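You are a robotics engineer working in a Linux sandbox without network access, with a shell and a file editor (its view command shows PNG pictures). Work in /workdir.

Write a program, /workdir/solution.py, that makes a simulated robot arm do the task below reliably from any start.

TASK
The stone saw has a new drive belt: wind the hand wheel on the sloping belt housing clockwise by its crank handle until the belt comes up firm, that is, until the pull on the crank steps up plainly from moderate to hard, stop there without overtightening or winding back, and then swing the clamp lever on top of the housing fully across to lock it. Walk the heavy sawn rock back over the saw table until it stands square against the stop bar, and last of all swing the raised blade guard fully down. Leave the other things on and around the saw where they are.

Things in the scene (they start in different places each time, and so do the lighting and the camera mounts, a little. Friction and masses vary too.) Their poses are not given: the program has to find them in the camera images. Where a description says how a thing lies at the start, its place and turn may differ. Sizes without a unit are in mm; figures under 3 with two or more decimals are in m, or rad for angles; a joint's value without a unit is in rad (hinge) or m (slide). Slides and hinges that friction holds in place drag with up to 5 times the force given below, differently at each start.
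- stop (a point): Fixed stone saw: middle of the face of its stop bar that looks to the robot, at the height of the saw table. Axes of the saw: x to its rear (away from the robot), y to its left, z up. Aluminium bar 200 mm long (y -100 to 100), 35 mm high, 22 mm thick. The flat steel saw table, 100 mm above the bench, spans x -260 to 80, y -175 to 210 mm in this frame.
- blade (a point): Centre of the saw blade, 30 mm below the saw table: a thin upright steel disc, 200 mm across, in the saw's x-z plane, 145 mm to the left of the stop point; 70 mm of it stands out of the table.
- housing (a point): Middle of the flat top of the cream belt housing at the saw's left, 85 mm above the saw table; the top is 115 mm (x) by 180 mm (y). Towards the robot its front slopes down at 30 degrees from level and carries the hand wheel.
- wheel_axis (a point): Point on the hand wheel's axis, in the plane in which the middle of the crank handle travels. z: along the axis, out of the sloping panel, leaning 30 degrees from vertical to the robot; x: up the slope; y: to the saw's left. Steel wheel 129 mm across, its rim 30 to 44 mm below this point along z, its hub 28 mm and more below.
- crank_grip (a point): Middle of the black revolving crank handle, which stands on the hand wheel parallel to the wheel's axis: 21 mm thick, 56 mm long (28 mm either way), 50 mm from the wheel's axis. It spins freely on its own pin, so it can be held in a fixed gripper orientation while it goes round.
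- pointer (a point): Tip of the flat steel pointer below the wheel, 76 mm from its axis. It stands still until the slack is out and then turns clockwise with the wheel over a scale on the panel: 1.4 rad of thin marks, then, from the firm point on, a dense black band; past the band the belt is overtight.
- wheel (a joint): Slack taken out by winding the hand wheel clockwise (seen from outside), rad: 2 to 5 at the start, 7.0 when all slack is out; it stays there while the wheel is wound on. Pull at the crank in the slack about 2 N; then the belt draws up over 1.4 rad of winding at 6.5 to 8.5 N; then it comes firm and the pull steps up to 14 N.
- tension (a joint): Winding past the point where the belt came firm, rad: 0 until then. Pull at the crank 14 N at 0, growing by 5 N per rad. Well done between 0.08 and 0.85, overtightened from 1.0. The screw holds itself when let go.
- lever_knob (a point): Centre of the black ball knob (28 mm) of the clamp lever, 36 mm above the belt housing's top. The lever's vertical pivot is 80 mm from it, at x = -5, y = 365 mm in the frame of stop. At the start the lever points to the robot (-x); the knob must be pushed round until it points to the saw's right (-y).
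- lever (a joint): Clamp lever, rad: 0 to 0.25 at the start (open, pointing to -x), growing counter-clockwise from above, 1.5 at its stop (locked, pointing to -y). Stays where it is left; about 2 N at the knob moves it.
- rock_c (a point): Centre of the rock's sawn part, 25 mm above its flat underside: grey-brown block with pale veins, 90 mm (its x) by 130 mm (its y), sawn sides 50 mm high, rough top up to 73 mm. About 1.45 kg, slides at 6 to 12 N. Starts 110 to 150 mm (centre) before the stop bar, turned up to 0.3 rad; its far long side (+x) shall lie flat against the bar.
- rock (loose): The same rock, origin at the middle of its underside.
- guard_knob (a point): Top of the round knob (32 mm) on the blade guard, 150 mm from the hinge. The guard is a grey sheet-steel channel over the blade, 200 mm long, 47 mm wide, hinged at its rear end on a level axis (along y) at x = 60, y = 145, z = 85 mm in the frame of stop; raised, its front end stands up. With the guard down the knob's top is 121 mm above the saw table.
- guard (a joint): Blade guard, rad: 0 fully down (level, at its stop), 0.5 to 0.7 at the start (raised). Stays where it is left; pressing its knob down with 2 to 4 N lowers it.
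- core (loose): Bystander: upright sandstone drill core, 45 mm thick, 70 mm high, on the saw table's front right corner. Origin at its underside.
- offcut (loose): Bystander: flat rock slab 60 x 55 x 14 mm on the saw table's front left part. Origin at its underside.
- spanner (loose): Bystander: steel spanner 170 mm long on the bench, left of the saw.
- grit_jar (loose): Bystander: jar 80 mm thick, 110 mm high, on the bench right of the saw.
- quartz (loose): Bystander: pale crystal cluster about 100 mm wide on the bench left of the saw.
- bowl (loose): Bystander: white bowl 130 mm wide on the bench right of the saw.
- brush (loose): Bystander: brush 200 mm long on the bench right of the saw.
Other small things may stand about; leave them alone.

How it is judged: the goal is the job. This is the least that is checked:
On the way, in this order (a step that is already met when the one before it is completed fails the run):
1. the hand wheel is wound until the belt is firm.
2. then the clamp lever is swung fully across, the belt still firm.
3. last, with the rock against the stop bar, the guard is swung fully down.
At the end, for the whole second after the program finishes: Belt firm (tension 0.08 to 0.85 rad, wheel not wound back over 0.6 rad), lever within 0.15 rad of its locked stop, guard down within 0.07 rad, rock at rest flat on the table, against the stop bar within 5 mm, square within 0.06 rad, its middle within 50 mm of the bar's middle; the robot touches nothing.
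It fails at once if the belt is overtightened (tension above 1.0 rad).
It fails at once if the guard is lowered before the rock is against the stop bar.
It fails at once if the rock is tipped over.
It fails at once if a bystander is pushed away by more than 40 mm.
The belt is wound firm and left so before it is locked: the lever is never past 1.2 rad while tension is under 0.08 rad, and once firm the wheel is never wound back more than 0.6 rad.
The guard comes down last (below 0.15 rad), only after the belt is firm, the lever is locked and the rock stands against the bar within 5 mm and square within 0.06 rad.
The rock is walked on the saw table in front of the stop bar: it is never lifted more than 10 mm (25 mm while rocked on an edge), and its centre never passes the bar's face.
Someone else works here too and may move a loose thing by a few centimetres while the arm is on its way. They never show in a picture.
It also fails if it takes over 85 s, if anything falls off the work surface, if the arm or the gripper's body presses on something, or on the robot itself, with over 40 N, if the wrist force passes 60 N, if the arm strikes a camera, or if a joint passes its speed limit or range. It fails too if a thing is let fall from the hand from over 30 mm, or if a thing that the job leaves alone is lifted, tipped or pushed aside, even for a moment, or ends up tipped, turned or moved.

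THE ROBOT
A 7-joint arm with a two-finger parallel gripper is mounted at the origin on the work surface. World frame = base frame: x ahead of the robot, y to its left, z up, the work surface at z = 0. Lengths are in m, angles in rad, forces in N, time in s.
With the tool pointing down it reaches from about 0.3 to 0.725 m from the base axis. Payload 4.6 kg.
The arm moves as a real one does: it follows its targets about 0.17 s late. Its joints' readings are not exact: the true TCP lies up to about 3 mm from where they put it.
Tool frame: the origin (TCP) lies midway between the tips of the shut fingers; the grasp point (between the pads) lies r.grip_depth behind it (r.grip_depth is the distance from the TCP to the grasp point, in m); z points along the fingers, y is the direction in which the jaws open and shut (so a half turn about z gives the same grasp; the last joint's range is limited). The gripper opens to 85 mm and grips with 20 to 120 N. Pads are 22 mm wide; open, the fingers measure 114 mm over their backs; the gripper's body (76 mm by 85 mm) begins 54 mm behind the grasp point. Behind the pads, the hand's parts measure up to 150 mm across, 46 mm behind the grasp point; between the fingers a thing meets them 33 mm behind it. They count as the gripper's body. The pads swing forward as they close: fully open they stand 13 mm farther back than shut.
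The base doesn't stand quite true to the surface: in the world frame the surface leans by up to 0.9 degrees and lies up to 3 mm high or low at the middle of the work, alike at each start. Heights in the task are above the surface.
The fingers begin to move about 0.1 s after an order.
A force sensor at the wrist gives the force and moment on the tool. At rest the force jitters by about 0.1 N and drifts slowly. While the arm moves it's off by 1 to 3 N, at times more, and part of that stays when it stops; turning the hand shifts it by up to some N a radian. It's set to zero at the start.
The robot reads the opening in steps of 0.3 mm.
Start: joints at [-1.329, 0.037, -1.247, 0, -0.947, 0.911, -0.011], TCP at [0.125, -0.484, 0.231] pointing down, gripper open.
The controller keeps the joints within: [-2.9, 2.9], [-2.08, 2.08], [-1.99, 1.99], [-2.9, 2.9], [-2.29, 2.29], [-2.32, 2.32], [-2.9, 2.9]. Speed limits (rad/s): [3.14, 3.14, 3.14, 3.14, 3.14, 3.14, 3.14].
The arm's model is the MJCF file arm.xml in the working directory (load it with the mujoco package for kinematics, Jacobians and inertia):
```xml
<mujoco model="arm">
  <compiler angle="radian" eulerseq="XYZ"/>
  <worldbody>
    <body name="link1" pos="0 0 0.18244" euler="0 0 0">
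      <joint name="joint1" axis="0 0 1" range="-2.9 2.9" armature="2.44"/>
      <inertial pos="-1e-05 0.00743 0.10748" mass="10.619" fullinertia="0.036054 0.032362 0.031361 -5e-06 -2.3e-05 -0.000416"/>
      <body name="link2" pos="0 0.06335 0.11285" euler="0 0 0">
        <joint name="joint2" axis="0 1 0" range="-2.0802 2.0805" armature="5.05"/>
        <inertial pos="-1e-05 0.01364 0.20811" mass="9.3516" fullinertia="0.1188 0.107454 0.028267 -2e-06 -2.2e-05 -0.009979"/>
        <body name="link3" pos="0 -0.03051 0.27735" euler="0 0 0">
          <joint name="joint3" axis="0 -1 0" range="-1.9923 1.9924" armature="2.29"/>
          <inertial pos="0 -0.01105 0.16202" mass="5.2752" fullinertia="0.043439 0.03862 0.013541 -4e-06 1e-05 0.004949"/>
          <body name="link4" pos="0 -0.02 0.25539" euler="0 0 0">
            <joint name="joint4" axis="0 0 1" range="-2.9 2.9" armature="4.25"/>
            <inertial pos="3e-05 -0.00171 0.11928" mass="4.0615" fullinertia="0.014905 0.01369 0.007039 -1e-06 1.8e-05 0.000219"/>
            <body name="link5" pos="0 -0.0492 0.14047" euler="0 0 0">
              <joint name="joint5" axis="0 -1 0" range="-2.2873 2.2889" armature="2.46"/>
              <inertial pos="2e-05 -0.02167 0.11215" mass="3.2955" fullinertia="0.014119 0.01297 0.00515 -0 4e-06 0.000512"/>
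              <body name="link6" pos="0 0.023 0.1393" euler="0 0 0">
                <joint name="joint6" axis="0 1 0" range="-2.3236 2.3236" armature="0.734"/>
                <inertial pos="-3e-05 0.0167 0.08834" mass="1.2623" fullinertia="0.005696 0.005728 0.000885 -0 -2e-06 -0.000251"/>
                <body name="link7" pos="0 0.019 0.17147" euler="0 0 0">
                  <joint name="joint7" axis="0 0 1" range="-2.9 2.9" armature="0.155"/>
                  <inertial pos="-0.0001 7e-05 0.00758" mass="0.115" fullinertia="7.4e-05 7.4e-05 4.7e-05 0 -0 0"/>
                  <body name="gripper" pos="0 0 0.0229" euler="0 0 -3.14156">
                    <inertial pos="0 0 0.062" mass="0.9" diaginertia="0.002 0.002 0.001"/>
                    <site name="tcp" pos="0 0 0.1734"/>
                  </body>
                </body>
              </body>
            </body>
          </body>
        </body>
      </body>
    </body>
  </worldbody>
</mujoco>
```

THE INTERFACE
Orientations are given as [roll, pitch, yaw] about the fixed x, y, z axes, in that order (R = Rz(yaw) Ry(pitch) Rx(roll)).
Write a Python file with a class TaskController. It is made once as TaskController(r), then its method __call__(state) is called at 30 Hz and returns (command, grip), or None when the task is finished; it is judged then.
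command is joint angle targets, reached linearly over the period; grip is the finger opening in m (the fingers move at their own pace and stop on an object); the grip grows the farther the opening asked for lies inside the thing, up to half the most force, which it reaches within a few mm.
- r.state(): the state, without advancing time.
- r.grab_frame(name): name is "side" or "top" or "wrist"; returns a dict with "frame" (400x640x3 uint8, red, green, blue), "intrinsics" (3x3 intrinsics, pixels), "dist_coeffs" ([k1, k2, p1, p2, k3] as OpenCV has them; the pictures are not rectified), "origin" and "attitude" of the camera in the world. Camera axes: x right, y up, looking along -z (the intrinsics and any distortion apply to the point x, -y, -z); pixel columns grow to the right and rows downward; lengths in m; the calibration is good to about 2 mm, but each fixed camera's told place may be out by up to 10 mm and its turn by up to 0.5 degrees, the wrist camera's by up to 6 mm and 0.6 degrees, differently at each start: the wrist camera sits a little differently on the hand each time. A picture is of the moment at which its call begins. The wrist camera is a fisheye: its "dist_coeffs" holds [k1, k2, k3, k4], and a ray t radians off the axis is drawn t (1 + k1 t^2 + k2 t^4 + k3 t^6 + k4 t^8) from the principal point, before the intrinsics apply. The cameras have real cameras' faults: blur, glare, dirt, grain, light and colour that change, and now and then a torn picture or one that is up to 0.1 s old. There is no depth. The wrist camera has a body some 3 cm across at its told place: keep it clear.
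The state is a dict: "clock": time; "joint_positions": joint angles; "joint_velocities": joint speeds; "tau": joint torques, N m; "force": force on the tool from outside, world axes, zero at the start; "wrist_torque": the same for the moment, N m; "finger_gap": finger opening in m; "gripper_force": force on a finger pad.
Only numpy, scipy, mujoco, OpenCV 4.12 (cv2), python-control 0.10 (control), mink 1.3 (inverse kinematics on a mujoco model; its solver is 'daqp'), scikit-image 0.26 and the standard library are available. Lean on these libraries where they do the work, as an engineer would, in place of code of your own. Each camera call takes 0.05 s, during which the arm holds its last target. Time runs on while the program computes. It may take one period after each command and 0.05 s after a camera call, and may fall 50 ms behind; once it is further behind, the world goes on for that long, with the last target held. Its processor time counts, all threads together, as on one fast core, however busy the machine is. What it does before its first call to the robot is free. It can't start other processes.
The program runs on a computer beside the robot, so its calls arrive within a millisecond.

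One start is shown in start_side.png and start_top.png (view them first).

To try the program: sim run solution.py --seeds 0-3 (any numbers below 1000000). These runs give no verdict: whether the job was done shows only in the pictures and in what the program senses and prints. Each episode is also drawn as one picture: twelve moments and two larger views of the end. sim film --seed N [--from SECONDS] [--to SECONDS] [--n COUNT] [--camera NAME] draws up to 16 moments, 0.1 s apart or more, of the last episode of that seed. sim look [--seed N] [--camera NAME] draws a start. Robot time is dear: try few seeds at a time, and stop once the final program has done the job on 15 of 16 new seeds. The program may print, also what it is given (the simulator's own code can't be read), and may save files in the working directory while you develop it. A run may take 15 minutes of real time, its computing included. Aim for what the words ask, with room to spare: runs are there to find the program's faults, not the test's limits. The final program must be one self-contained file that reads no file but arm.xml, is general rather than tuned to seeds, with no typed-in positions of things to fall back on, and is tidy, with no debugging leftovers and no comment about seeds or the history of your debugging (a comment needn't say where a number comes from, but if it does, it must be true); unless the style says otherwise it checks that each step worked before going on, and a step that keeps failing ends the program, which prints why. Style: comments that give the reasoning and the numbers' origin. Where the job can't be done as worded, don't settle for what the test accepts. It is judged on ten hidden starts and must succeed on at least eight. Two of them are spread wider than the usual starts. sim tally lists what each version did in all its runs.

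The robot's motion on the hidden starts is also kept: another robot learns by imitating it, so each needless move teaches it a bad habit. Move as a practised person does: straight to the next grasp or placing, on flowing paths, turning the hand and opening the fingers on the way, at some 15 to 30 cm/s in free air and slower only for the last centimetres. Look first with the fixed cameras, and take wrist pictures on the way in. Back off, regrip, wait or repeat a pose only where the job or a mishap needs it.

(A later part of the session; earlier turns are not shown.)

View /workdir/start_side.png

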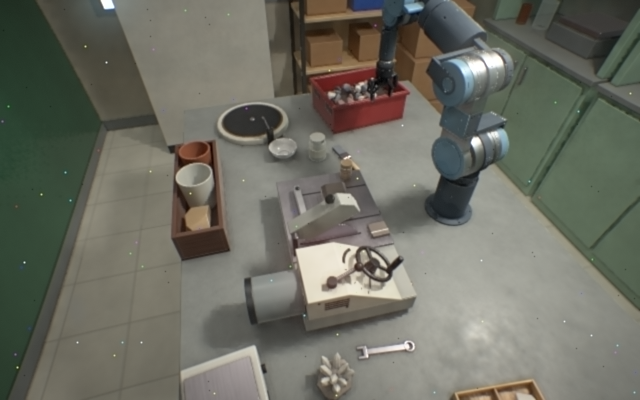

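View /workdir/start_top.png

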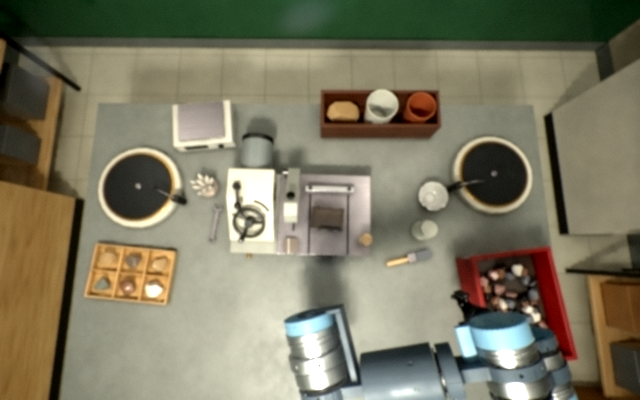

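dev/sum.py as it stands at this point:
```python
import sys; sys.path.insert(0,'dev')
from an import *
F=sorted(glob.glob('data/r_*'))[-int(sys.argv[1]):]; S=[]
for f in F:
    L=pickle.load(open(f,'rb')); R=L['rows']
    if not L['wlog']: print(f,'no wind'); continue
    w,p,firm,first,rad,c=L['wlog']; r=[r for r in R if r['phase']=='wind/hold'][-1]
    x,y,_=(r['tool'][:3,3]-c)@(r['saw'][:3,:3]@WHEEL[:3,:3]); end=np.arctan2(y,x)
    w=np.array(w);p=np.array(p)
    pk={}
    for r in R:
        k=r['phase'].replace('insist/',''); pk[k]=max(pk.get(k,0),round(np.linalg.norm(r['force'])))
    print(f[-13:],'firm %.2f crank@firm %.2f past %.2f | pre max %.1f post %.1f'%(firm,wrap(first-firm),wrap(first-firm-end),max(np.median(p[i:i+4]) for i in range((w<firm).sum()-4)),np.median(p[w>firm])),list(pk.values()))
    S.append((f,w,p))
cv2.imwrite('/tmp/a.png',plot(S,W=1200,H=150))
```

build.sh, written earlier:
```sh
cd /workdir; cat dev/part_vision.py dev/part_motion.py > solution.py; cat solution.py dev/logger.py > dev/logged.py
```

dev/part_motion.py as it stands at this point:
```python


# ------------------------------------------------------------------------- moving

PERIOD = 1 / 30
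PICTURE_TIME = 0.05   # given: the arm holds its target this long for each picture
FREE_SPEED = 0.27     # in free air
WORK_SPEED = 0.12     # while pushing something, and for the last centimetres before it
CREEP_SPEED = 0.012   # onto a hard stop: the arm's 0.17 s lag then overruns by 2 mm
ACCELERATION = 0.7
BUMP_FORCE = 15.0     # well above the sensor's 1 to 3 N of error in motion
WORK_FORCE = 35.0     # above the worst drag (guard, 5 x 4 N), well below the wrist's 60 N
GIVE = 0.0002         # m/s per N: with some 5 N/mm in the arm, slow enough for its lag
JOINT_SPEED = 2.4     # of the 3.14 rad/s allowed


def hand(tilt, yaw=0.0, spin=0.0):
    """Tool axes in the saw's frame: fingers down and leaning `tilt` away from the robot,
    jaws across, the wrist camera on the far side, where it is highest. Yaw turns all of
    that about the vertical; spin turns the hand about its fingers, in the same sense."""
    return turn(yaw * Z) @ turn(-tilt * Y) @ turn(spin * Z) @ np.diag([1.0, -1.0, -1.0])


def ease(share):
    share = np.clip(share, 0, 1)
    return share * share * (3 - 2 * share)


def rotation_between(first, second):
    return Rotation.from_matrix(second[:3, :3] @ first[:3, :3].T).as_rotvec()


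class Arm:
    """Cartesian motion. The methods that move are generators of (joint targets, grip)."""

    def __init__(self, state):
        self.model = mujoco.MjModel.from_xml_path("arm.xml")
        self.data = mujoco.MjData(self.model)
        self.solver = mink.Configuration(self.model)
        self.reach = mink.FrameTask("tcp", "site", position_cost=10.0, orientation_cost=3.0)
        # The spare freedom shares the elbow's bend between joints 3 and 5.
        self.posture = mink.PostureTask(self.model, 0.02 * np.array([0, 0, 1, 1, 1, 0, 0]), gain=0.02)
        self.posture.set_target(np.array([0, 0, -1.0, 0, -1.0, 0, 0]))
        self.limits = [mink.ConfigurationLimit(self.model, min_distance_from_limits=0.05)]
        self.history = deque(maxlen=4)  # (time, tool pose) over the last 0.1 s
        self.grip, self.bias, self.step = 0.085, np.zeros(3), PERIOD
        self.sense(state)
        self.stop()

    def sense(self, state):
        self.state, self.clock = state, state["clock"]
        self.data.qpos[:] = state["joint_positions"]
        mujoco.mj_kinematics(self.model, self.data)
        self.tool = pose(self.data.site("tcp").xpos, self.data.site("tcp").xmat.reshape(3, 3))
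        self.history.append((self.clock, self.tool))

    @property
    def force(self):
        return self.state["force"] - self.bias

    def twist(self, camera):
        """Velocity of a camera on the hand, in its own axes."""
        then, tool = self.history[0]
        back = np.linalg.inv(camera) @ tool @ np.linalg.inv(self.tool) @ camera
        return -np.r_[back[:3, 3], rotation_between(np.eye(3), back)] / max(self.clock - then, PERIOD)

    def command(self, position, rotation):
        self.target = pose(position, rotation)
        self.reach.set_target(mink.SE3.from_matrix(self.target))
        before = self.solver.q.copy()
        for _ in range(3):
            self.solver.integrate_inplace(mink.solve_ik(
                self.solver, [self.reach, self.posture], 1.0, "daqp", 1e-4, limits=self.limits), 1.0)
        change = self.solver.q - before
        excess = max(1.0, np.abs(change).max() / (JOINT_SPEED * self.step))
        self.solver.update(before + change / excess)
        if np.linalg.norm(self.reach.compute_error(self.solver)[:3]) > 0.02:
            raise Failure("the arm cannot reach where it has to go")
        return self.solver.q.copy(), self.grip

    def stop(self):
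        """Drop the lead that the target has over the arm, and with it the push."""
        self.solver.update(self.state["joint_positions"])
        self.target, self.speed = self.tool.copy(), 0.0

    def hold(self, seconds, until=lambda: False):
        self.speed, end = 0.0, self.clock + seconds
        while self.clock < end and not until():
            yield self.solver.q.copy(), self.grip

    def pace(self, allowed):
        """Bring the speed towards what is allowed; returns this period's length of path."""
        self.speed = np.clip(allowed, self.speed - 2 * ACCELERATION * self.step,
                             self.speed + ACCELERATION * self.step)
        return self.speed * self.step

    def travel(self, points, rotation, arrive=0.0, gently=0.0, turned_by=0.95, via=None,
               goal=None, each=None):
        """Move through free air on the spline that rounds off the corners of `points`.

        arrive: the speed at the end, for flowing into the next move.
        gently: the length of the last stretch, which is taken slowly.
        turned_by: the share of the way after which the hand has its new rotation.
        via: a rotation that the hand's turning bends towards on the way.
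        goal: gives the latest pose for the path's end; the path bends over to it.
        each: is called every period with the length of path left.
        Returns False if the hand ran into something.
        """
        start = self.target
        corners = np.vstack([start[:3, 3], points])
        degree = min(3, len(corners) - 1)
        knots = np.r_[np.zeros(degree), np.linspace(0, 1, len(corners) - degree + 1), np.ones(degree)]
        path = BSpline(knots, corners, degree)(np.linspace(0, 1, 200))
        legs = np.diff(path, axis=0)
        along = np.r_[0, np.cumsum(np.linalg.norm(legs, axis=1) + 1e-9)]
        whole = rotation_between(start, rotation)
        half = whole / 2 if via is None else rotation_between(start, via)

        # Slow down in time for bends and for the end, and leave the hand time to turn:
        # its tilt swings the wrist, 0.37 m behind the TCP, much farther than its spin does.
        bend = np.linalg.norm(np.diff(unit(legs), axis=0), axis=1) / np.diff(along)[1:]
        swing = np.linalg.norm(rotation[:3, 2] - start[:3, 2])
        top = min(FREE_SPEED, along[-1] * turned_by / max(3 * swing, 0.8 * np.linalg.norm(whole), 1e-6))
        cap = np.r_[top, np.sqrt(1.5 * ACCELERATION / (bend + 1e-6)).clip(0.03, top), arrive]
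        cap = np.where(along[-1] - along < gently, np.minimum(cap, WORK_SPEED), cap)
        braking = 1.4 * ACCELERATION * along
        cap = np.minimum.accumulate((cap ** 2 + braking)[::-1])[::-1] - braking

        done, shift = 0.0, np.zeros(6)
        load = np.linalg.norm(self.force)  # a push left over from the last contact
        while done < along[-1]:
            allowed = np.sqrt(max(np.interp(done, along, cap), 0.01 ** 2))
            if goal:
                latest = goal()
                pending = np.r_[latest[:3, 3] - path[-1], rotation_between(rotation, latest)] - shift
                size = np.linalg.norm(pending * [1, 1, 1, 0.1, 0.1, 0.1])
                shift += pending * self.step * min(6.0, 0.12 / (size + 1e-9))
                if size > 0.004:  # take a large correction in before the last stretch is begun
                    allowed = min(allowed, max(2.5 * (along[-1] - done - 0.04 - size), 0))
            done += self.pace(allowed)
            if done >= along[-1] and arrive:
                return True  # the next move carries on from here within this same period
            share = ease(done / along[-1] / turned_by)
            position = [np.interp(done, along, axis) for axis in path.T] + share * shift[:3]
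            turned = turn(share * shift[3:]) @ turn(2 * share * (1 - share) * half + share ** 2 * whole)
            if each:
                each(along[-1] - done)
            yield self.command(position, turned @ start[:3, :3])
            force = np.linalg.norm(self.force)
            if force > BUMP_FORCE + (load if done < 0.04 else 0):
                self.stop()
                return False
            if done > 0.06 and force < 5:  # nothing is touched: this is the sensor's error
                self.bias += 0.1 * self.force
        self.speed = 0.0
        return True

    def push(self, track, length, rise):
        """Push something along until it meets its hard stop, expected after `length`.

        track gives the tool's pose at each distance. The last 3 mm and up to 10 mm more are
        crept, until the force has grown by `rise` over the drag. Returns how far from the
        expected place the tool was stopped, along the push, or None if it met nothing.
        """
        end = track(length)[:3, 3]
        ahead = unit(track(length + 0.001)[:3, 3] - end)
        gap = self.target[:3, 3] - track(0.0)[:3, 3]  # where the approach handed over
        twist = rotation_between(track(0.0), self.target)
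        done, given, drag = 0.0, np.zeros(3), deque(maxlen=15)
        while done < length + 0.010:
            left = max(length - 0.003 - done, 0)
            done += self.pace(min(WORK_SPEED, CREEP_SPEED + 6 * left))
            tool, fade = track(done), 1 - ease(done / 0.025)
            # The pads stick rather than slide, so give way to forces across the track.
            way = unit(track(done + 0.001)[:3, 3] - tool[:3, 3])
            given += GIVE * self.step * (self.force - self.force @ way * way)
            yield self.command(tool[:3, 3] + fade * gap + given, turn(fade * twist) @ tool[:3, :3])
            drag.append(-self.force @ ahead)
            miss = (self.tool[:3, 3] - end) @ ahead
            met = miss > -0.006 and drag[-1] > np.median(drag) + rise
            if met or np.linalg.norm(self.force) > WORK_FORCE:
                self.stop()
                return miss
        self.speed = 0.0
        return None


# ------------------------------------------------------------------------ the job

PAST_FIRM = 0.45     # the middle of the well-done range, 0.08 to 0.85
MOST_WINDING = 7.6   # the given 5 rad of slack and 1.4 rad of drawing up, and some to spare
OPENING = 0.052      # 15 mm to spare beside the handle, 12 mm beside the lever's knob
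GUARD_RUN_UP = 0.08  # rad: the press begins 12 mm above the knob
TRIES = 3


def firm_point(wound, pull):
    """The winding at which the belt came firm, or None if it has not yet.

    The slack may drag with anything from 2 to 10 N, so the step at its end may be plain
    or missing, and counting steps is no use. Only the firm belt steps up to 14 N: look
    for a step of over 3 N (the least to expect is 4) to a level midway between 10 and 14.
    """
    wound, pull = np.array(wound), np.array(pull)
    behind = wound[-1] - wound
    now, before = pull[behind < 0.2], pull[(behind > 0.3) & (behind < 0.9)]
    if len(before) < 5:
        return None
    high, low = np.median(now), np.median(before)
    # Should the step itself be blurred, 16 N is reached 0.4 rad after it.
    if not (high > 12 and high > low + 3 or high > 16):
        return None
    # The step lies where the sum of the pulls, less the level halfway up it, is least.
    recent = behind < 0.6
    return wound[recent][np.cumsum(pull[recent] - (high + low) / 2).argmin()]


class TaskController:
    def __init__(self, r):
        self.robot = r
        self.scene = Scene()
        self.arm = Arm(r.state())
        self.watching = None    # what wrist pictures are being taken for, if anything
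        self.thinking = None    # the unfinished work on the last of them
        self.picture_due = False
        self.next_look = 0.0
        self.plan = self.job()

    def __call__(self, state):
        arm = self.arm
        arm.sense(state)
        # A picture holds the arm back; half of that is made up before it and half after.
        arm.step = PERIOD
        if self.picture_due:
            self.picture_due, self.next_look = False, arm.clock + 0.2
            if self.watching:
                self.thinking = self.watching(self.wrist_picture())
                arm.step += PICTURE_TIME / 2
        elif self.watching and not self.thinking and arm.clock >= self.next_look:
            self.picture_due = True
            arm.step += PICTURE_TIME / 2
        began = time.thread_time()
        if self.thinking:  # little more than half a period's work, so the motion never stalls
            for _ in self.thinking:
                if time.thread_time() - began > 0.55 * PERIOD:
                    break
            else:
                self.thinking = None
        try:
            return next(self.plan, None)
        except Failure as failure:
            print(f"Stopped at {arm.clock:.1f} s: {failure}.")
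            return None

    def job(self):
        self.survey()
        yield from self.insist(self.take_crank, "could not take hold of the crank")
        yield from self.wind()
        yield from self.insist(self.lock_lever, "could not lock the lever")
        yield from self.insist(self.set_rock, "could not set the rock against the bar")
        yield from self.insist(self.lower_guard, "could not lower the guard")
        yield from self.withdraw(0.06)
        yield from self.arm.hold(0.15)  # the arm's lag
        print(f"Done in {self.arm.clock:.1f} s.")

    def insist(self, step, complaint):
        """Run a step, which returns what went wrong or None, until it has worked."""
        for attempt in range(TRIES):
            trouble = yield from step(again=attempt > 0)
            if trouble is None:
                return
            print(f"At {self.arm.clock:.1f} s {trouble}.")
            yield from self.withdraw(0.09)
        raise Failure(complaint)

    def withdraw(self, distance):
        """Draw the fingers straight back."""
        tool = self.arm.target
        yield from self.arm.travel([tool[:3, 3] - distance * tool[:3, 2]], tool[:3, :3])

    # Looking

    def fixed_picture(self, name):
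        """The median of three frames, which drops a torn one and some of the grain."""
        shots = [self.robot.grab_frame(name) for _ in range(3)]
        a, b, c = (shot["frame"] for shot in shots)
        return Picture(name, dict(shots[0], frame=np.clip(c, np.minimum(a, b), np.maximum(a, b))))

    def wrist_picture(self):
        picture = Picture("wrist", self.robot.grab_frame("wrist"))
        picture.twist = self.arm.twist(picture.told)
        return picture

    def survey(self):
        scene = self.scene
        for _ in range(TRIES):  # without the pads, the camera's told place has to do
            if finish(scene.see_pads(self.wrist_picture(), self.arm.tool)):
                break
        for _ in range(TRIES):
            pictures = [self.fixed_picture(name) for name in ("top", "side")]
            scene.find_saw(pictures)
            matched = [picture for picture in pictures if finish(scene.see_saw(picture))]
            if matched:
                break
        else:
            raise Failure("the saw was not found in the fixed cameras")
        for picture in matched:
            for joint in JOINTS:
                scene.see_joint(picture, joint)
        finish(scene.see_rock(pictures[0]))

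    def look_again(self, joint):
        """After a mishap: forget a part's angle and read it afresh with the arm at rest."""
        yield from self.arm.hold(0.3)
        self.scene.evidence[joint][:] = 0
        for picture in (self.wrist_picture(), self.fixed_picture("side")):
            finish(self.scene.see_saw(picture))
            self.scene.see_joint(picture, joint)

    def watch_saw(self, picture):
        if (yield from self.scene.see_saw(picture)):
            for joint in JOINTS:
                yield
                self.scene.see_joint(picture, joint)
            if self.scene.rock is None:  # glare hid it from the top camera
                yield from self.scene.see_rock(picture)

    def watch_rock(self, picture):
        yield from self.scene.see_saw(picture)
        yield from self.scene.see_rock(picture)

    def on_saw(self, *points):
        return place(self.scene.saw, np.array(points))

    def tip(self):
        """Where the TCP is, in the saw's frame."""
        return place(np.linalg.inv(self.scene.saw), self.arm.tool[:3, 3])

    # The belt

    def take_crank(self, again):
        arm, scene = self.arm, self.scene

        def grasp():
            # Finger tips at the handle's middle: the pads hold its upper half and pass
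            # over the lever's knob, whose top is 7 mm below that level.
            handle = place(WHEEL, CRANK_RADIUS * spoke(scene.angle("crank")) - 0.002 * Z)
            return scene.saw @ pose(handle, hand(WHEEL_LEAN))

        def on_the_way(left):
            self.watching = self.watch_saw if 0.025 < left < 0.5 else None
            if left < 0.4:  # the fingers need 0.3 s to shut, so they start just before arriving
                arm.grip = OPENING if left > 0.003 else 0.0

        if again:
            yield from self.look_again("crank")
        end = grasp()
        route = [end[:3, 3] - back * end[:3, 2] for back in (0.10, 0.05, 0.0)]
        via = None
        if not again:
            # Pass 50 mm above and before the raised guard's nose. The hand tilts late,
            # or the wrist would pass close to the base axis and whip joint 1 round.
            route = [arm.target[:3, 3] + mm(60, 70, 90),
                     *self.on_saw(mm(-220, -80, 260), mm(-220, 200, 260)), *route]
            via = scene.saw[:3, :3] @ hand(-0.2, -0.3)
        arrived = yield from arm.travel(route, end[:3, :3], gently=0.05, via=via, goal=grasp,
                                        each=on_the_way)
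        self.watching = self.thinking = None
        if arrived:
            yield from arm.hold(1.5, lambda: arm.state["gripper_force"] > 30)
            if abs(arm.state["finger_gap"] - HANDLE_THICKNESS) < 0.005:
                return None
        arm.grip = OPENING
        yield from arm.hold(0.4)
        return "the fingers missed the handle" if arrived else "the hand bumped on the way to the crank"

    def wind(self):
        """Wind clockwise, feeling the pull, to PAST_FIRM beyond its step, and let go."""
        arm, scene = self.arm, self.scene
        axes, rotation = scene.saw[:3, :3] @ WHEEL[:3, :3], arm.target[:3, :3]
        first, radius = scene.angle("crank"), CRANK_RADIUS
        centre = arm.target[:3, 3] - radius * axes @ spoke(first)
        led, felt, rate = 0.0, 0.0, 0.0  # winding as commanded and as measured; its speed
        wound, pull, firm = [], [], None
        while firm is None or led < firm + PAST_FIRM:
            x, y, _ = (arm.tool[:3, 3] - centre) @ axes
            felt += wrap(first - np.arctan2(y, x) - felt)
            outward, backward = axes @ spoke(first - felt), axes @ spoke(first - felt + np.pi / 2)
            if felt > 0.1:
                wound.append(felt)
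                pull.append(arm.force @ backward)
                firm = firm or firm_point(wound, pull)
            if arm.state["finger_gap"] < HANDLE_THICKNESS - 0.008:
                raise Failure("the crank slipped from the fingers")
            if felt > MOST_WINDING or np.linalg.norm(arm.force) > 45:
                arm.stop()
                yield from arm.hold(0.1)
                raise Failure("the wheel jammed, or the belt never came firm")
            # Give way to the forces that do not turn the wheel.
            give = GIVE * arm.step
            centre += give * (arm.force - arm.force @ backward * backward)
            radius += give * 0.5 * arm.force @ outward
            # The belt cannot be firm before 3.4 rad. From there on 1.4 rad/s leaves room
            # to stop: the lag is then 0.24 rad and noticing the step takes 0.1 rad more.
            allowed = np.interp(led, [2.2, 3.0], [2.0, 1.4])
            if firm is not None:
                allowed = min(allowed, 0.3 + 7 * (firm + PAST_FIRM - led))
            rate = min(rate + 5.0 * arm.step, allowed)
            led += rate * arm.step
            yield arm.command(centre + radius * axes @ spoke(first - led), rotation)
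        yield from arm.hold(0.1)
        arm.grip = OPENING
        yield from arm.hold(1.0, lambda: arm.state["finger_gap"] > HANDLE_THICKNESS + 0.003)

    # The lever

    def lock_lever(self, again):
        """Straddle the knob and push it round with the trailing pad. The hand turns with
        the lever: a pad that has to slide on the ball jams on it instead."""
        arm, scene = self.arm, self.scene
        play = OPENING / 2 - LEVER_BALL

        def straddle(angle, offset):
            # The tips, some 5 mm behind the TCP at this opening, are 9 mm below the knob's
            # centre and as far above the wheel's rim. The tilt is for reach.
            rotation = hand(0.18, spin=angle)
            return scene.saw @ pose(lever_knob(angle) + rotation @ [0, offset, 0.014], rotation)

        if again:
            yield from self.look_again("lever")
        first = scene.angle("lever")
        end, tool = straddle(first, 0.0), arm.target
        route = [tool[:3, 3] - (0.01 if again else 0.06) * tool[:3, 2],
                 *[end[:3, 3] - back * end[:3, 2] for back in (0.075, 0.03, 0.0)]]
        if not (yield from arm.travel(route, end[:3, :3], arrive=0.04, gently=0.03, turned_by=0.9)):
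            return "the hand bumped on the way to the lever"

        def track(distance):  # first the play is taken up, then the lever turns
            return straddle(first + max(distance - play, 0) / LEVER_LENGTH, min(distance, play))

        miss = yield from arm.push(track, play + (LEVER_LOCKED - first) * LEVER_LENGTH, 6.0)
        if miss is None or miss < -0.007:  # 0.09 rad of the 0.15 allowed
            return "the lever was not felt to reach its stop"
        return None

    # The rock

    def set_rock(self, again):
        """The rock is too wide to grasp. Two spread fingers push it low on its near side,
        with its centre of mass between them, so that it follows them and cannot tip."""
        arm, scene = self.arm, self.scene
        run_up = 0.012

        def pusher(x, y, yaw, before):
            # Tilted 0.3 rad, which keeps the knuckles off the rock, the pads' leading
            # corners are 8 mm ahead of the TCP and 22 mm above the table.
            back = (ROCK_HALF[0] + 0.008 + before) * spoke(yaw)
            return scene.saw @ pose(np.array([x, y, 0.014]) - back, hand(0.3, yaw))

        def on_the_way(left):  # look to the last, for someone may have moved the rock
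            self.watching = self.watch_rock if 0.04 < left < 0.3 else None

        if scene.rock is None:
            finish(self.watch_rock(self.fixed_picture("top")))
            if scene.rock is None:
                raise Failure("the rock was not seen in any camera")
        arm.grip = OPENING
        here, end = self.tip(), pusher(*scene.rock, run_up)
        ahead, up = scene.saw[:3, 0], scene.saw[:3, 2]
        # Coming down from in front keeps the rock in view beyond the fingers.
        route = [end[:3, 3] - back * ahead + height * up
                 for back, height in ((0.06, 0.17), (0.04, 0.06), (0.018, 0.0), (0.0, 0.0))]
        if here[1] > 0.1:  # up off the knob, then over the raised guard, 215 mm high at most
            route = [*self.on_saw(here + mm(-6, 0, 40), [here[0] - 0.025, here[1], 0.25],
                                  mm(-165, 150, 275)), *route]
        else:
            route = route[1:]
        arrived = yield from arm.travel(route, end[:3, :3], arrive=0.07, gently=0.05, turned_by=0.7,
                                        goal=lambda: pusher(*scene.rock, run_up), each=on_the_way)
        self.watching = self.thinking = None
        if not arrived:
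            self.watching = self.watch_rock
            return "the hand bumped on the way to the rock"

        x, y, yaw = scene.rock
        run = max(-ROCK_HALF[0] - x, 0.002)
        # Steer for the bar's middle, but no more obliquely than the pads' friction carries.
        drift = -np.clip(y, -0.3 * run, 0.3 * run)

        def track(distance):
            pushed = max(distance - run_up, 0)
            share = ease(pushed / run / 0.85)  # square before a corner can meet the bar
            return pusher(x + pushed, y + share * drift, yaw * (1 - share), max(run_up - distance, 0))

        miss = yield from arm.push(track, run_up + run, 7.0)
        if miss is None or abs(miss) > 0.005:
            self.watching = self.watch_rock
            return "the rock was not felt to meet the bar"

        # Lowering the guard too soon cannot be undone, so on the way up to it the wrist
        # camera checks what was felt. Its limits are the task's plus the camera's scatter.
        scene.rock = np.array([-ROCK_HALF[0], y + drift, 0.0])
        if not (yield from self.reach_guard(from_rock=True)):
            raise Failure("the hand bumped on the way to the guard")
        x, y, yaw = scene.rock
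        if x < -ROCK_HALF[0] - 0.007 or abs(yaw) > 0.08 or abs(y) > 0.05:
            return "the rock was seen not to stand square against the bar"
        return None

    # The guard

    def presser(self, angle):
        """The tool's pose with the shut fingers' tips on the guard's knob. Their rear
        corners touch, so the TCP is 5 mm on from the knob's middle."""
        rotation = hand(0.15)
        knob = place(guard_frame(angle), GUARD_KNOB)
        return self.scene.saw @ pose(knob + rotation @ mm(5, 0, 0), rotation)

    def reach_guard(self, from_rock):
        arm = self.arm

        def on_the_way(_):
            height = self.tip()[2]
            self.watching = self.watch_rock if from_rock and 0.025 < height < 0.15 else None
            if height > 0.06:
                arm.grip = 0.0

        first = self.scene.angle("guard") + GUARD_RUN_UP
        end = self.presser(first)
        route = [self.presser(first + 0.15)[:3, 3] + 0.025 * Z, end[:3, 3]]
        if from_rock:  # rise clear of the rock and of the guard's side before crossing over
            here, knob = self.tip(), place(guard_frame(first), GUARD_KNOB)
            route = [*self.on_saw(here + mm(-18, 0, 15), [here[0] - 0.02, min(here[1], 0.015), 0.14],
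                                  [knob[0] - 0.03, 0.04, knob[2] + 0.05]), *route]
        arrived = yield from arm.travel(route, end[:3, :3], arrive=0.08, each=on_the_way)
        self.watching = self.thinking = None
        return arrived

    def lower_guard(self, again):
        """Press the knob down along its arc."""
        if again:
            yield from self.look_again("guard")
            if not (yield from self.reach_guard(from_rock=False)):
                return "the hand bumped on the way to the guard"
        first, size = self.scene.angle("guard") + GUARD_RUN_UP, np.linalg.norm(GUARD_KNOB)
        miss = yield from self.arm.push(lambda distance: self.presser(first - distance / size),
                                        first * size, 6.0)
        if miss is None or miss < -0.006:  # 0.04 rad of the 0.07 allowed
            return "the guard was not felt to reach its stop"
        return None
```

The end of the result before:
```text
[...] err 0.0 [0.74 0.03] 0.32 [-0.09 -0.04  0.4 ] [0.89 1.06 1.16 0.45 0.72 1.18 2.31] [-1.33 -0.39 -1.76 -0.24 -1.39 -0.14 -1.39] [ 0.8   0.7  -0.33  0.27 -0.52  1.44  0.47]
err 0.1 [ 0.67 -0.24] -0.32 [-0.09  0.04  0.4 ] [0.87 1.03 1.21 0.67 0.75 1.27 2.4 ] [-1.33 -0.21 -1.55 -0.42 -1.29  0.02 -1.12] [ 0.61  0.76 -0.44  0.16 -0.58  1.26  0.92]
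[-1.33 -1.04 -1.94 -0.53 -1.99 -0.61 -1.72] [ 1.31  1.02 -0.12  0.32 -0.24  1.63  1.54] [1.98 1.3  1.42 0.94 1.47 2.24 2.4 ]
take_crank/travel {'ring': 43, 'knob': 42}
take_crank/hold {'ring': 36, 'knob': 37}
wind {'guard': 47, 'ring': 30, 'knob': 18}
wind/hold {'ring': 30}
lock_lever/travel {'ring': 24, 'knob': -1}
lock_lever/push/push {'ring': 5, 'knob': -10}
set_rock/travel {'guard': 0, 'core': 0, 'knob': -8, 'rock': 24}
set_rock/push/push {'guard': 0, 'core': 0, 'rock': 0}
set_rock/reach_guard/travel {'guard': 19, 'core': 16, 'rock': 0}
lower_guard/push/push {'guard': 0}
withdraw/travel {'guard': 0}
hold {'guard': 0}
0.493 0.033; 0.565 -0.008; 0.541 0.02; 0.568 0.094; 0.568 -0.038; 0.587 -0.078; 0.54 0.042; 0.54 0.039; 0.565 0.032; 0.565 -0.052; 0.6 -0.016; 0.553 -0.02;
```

```bash
cd /workdir; python - <<'E'
def sub(s,a,b):
    assert s.count(a)==1,(s.count(a),a); return s.replace(a,b)
s=open('dev/part_motion.py').read()
i=s.index("        def pusher(x, y, yaw, before):"); j=s.index("        def on_the_way(left):  # look to")
s=s[:i]+'''        def aside():
            # The hand, 140 mm wide, clears the core and the guard if it keeps near the
            # table's middle. To that end it may take the rock up to 18 mm off centre.
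            _, y, yaw = scene.rock
            behind = y - (ROCK_HALF[0] + run_up) * np.sin(yaw)
            return np.clip(np.clip(behind, -0.025, 0.025) - behind, -0.018, 0.018)

        def pusher(x, y, yaw, before):
            # Tilted 0.3 rad, which keeps the knuckles off the rock, the pads' leading
            # corners are 8 mm ahead of the TCP and 26 mm up: below the bar's top.
            tcp = [-(ROCK_HALF[0] + 0.008 + before), aside(), 0.018]
            return scene.saw @ pose((x, y, 0), turn(yaw * Z)) @ pose(tcp, hand(0.3))

'''+s[j:]
open('dev/part_motion.py','w').write(s)
E
sh dev/build.sh; sed -i 's/e(.48,.62)/e(.46,.64)/' dev/dry.py; python dev/dry.py 40 | grep -v "^err [0-3]\."; sim run dev/logged.py --seeds 8-11; python dev/sum.py 4
```

```text
err 4.7 [ 0.51 -0.03] -0.32 [-0.09 -0.04  0.4 ] [1.35 0.94 0.93 0.72 1.26 2.01 2.4 ] [-1.33 -0.93 -1.94 -0.53 -1.79 -0.28 -0.74] [ 1.22  0.4  -0.82  0.09 -0.9   1.04  1.45]
Stopped at 14.4 s: the arm cannot reach where it has to go. [ 0.69 -0.03] -0.32 [-0.09  0.04 -0.4 ]
err 20.0 [ 0.69 -0.03] -0.32 [-0.09  0.04 -0.4 ] [0.78 2.36 2.4  0.59 2.4  2.4  2.4 ] [-1.33 -0.2  -1.24 -0.6  -1.11  0.33 -0.87] [0.87 2.02 1.7  0.02 0.11 2.26 1.17]
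Stopped at 11.9 s: the arm cannot reach where it has to go. [ 0.69 -0.03] -0.32 [-0.18  0.04  0.4 ]
err 16.5 [ 0.69 -0.03] -0.32 [-0.18  0.04  0.4 ] [0.74 1.81 2.4  0.53 2.4  2.4  1.66] [-1.33 -0.2  -1.24 -0.48 -1.11  0.33 -0.87] [0.88 1.31 0.13 0.02 0.19 1.96 1.14]
Stopped at 11.4 s: the arm cannot reach where it has to go. [ 0.69 -0.03] -0.32 [-0.18 -0.04 -0.4 ]
err 17.8 [ 0.69 -0.03] -0.32 [-0.18 -0.04 -0.4 ] [0.74 1.81 2.4  0.53 2.4  2.4  1.66] [-1.33 -0.2  -1.24 -0.47 -1.11  0.34 -0.87] [0.84 1.31 0.13 0.02 0.19 1.94 1.14]
Stopped at 13.4 s: the arm cannot reach where it has to go. [ 0.69 -0.03] -0.32 [-0.18  0.04 -0.4 ]
err 18.5 [ 0.69 -0.03] -0.32 [-0.18  0.04 -0.4 ] [0.79 2.06 2.4  0.5  2.4  2.4  1.66] [-1.33 -0.21 -1.24 -0.48 -1.11  0.33 -0.87] [0.85 1.31 0.16 0.02 0.1  1.95 1.17]
[-1.33 -1.07 -1.94 -0.6  -2.09 -0.72 -1.72] [1.39 2.02 1.7  0.32 0.19 2.26 1.59] [2.21 2.36 2.4  1.06 2.4  2.4  2.4 ]
take_crank/travel {'ring': 44, 'knob': 43}
take_crank/hold {'ring': 36, 'knob': 38}
wind {'guard': 47, 'ring': 30, 'knob': 18}
wind/hold {'ring': 30}
lock_lever/travel {'ring': 24, 'knob': -1}
lock_lever/push/push {'ring': 5, 'knob': -10}
set_rock/travel {'guard': 4, 'core': 5, 'knob': -8, 'rock': 24}
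set_rock/push/push {'guard': 6, 'core': 1, 'rock': 0}
set_rock/reach_guard/travel {'guard': 19, 'core': 18, 'rock': 0}
lower_guard/push/push {'guard': 0}
withdraw/travel {'guard': 0}
hold {'guard': 0}
seed 8: ran (22.06 s, 0.29 s of it while the program computed)
  peaks (forces smoothed over 0.04 s; joint_speed as a share of its limit): {'wrist_N': 20.58, 'joint_speed': 0.53}
  printed:
    lever 0.06 miss 1.2 | rock0 [-0.117  0.    -0.12 ] rock [-0.115 -0.002 -0.06 ] 1.8 | after [-0.045  0.002 -0.   ] | guard 1.2
    Done in 20.6 s.
    data/r_1799218803232977137.pkl
seed 9: ran (21.27 s, 0.24 s of it while the program computed)
  peaks (forces smoothed over 0.04 s; joint_speed as a share of its limit): {'wrist_N': 23.19, 'joint_speed': 0.54}
  printed:
    lever 0.08 miss -0.2 | rock0 [-0.12   0.011  0.27 ] rock [-0.123  0.008  0.27 ] -0.8 | after [-0.045  0.002 -0.   ] | guard 2.3
    Done in 19.8 s.
    data/r_1799218803227300628.pkl
seed 10: ran (20.72 s, 0.2 s of it while the program computed)
  peaks (forces smoothed over 0.04 s; joint_speed as a share of its limit): {'wrist_N': 17.79, 'joint_speed': 0.53}
  printed:
    lever 0.02 miss 0.7 | rock0 [-0.129 -0.01   0.12 ] rock [-0.13  -0.008  0.21 ] 0.4 | after [-0.045  0.003 -0.   ] | guard -0.7
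    Done in 19.3 s.
    data/r_1799218803278714414.pkl
seed 11: ran (21.48 s, 0.22 s of it while the program computed)
  peaks (forces smoothed over 0.04 s; joint_speed as a share of its limit): {'wrist_N': 23.08, 'joint_speed': 0.53}
  printed:
    lever 0.16 miss 1.0 | rock0 None rock [-0.145  0.01  -0.21 ] 0.7 | after [-0.045  0.     0.03 ] | guard 1.1
    Done in 20.0 s.
    data/r_1799218803251238886.pkl
seed 8 drawn, picture: /workdir/pics/film_23_8.png
seed 9 drawn, picture: /workdir/pics/film_23_9.png
seed 10 drawn, picture: /workdir/pics/film_23_10.png
seed 11 drawn, picture: /workdir/pics/film_23_11.png
4 run
227300628.pkl firm 4.08 crank@firm -2.16 past 0.40 | pre max 8.1 post 14.0 [4, 1, 24, 15, 3, 13, 17, 10, 18, 9, 16, 1, 1]
232977137.pkl firm 5.15 crank@firm -2.11 past 0.40 | pre max 8.8 post 15.4 [4, 2, 21, 17, 3, 11, 15, 13, 16, 10, 17, 2, 2]
251238886.pkl firm 4.07 crank@firm -2.15 past 0.40 | pre max 11.4 post 15.4 [4, 1, 24, 16, 3, 15, 20, 24, 15, 8, 16, 1, 0]
278714414.pkl firm 3.66 crank@firm -2.15 past 0.39 | pre max 8.8 post 15.7 [4, 2, 19, 17, 3, 12, 17, 8, 14, 10, 17, 1, 1]
```

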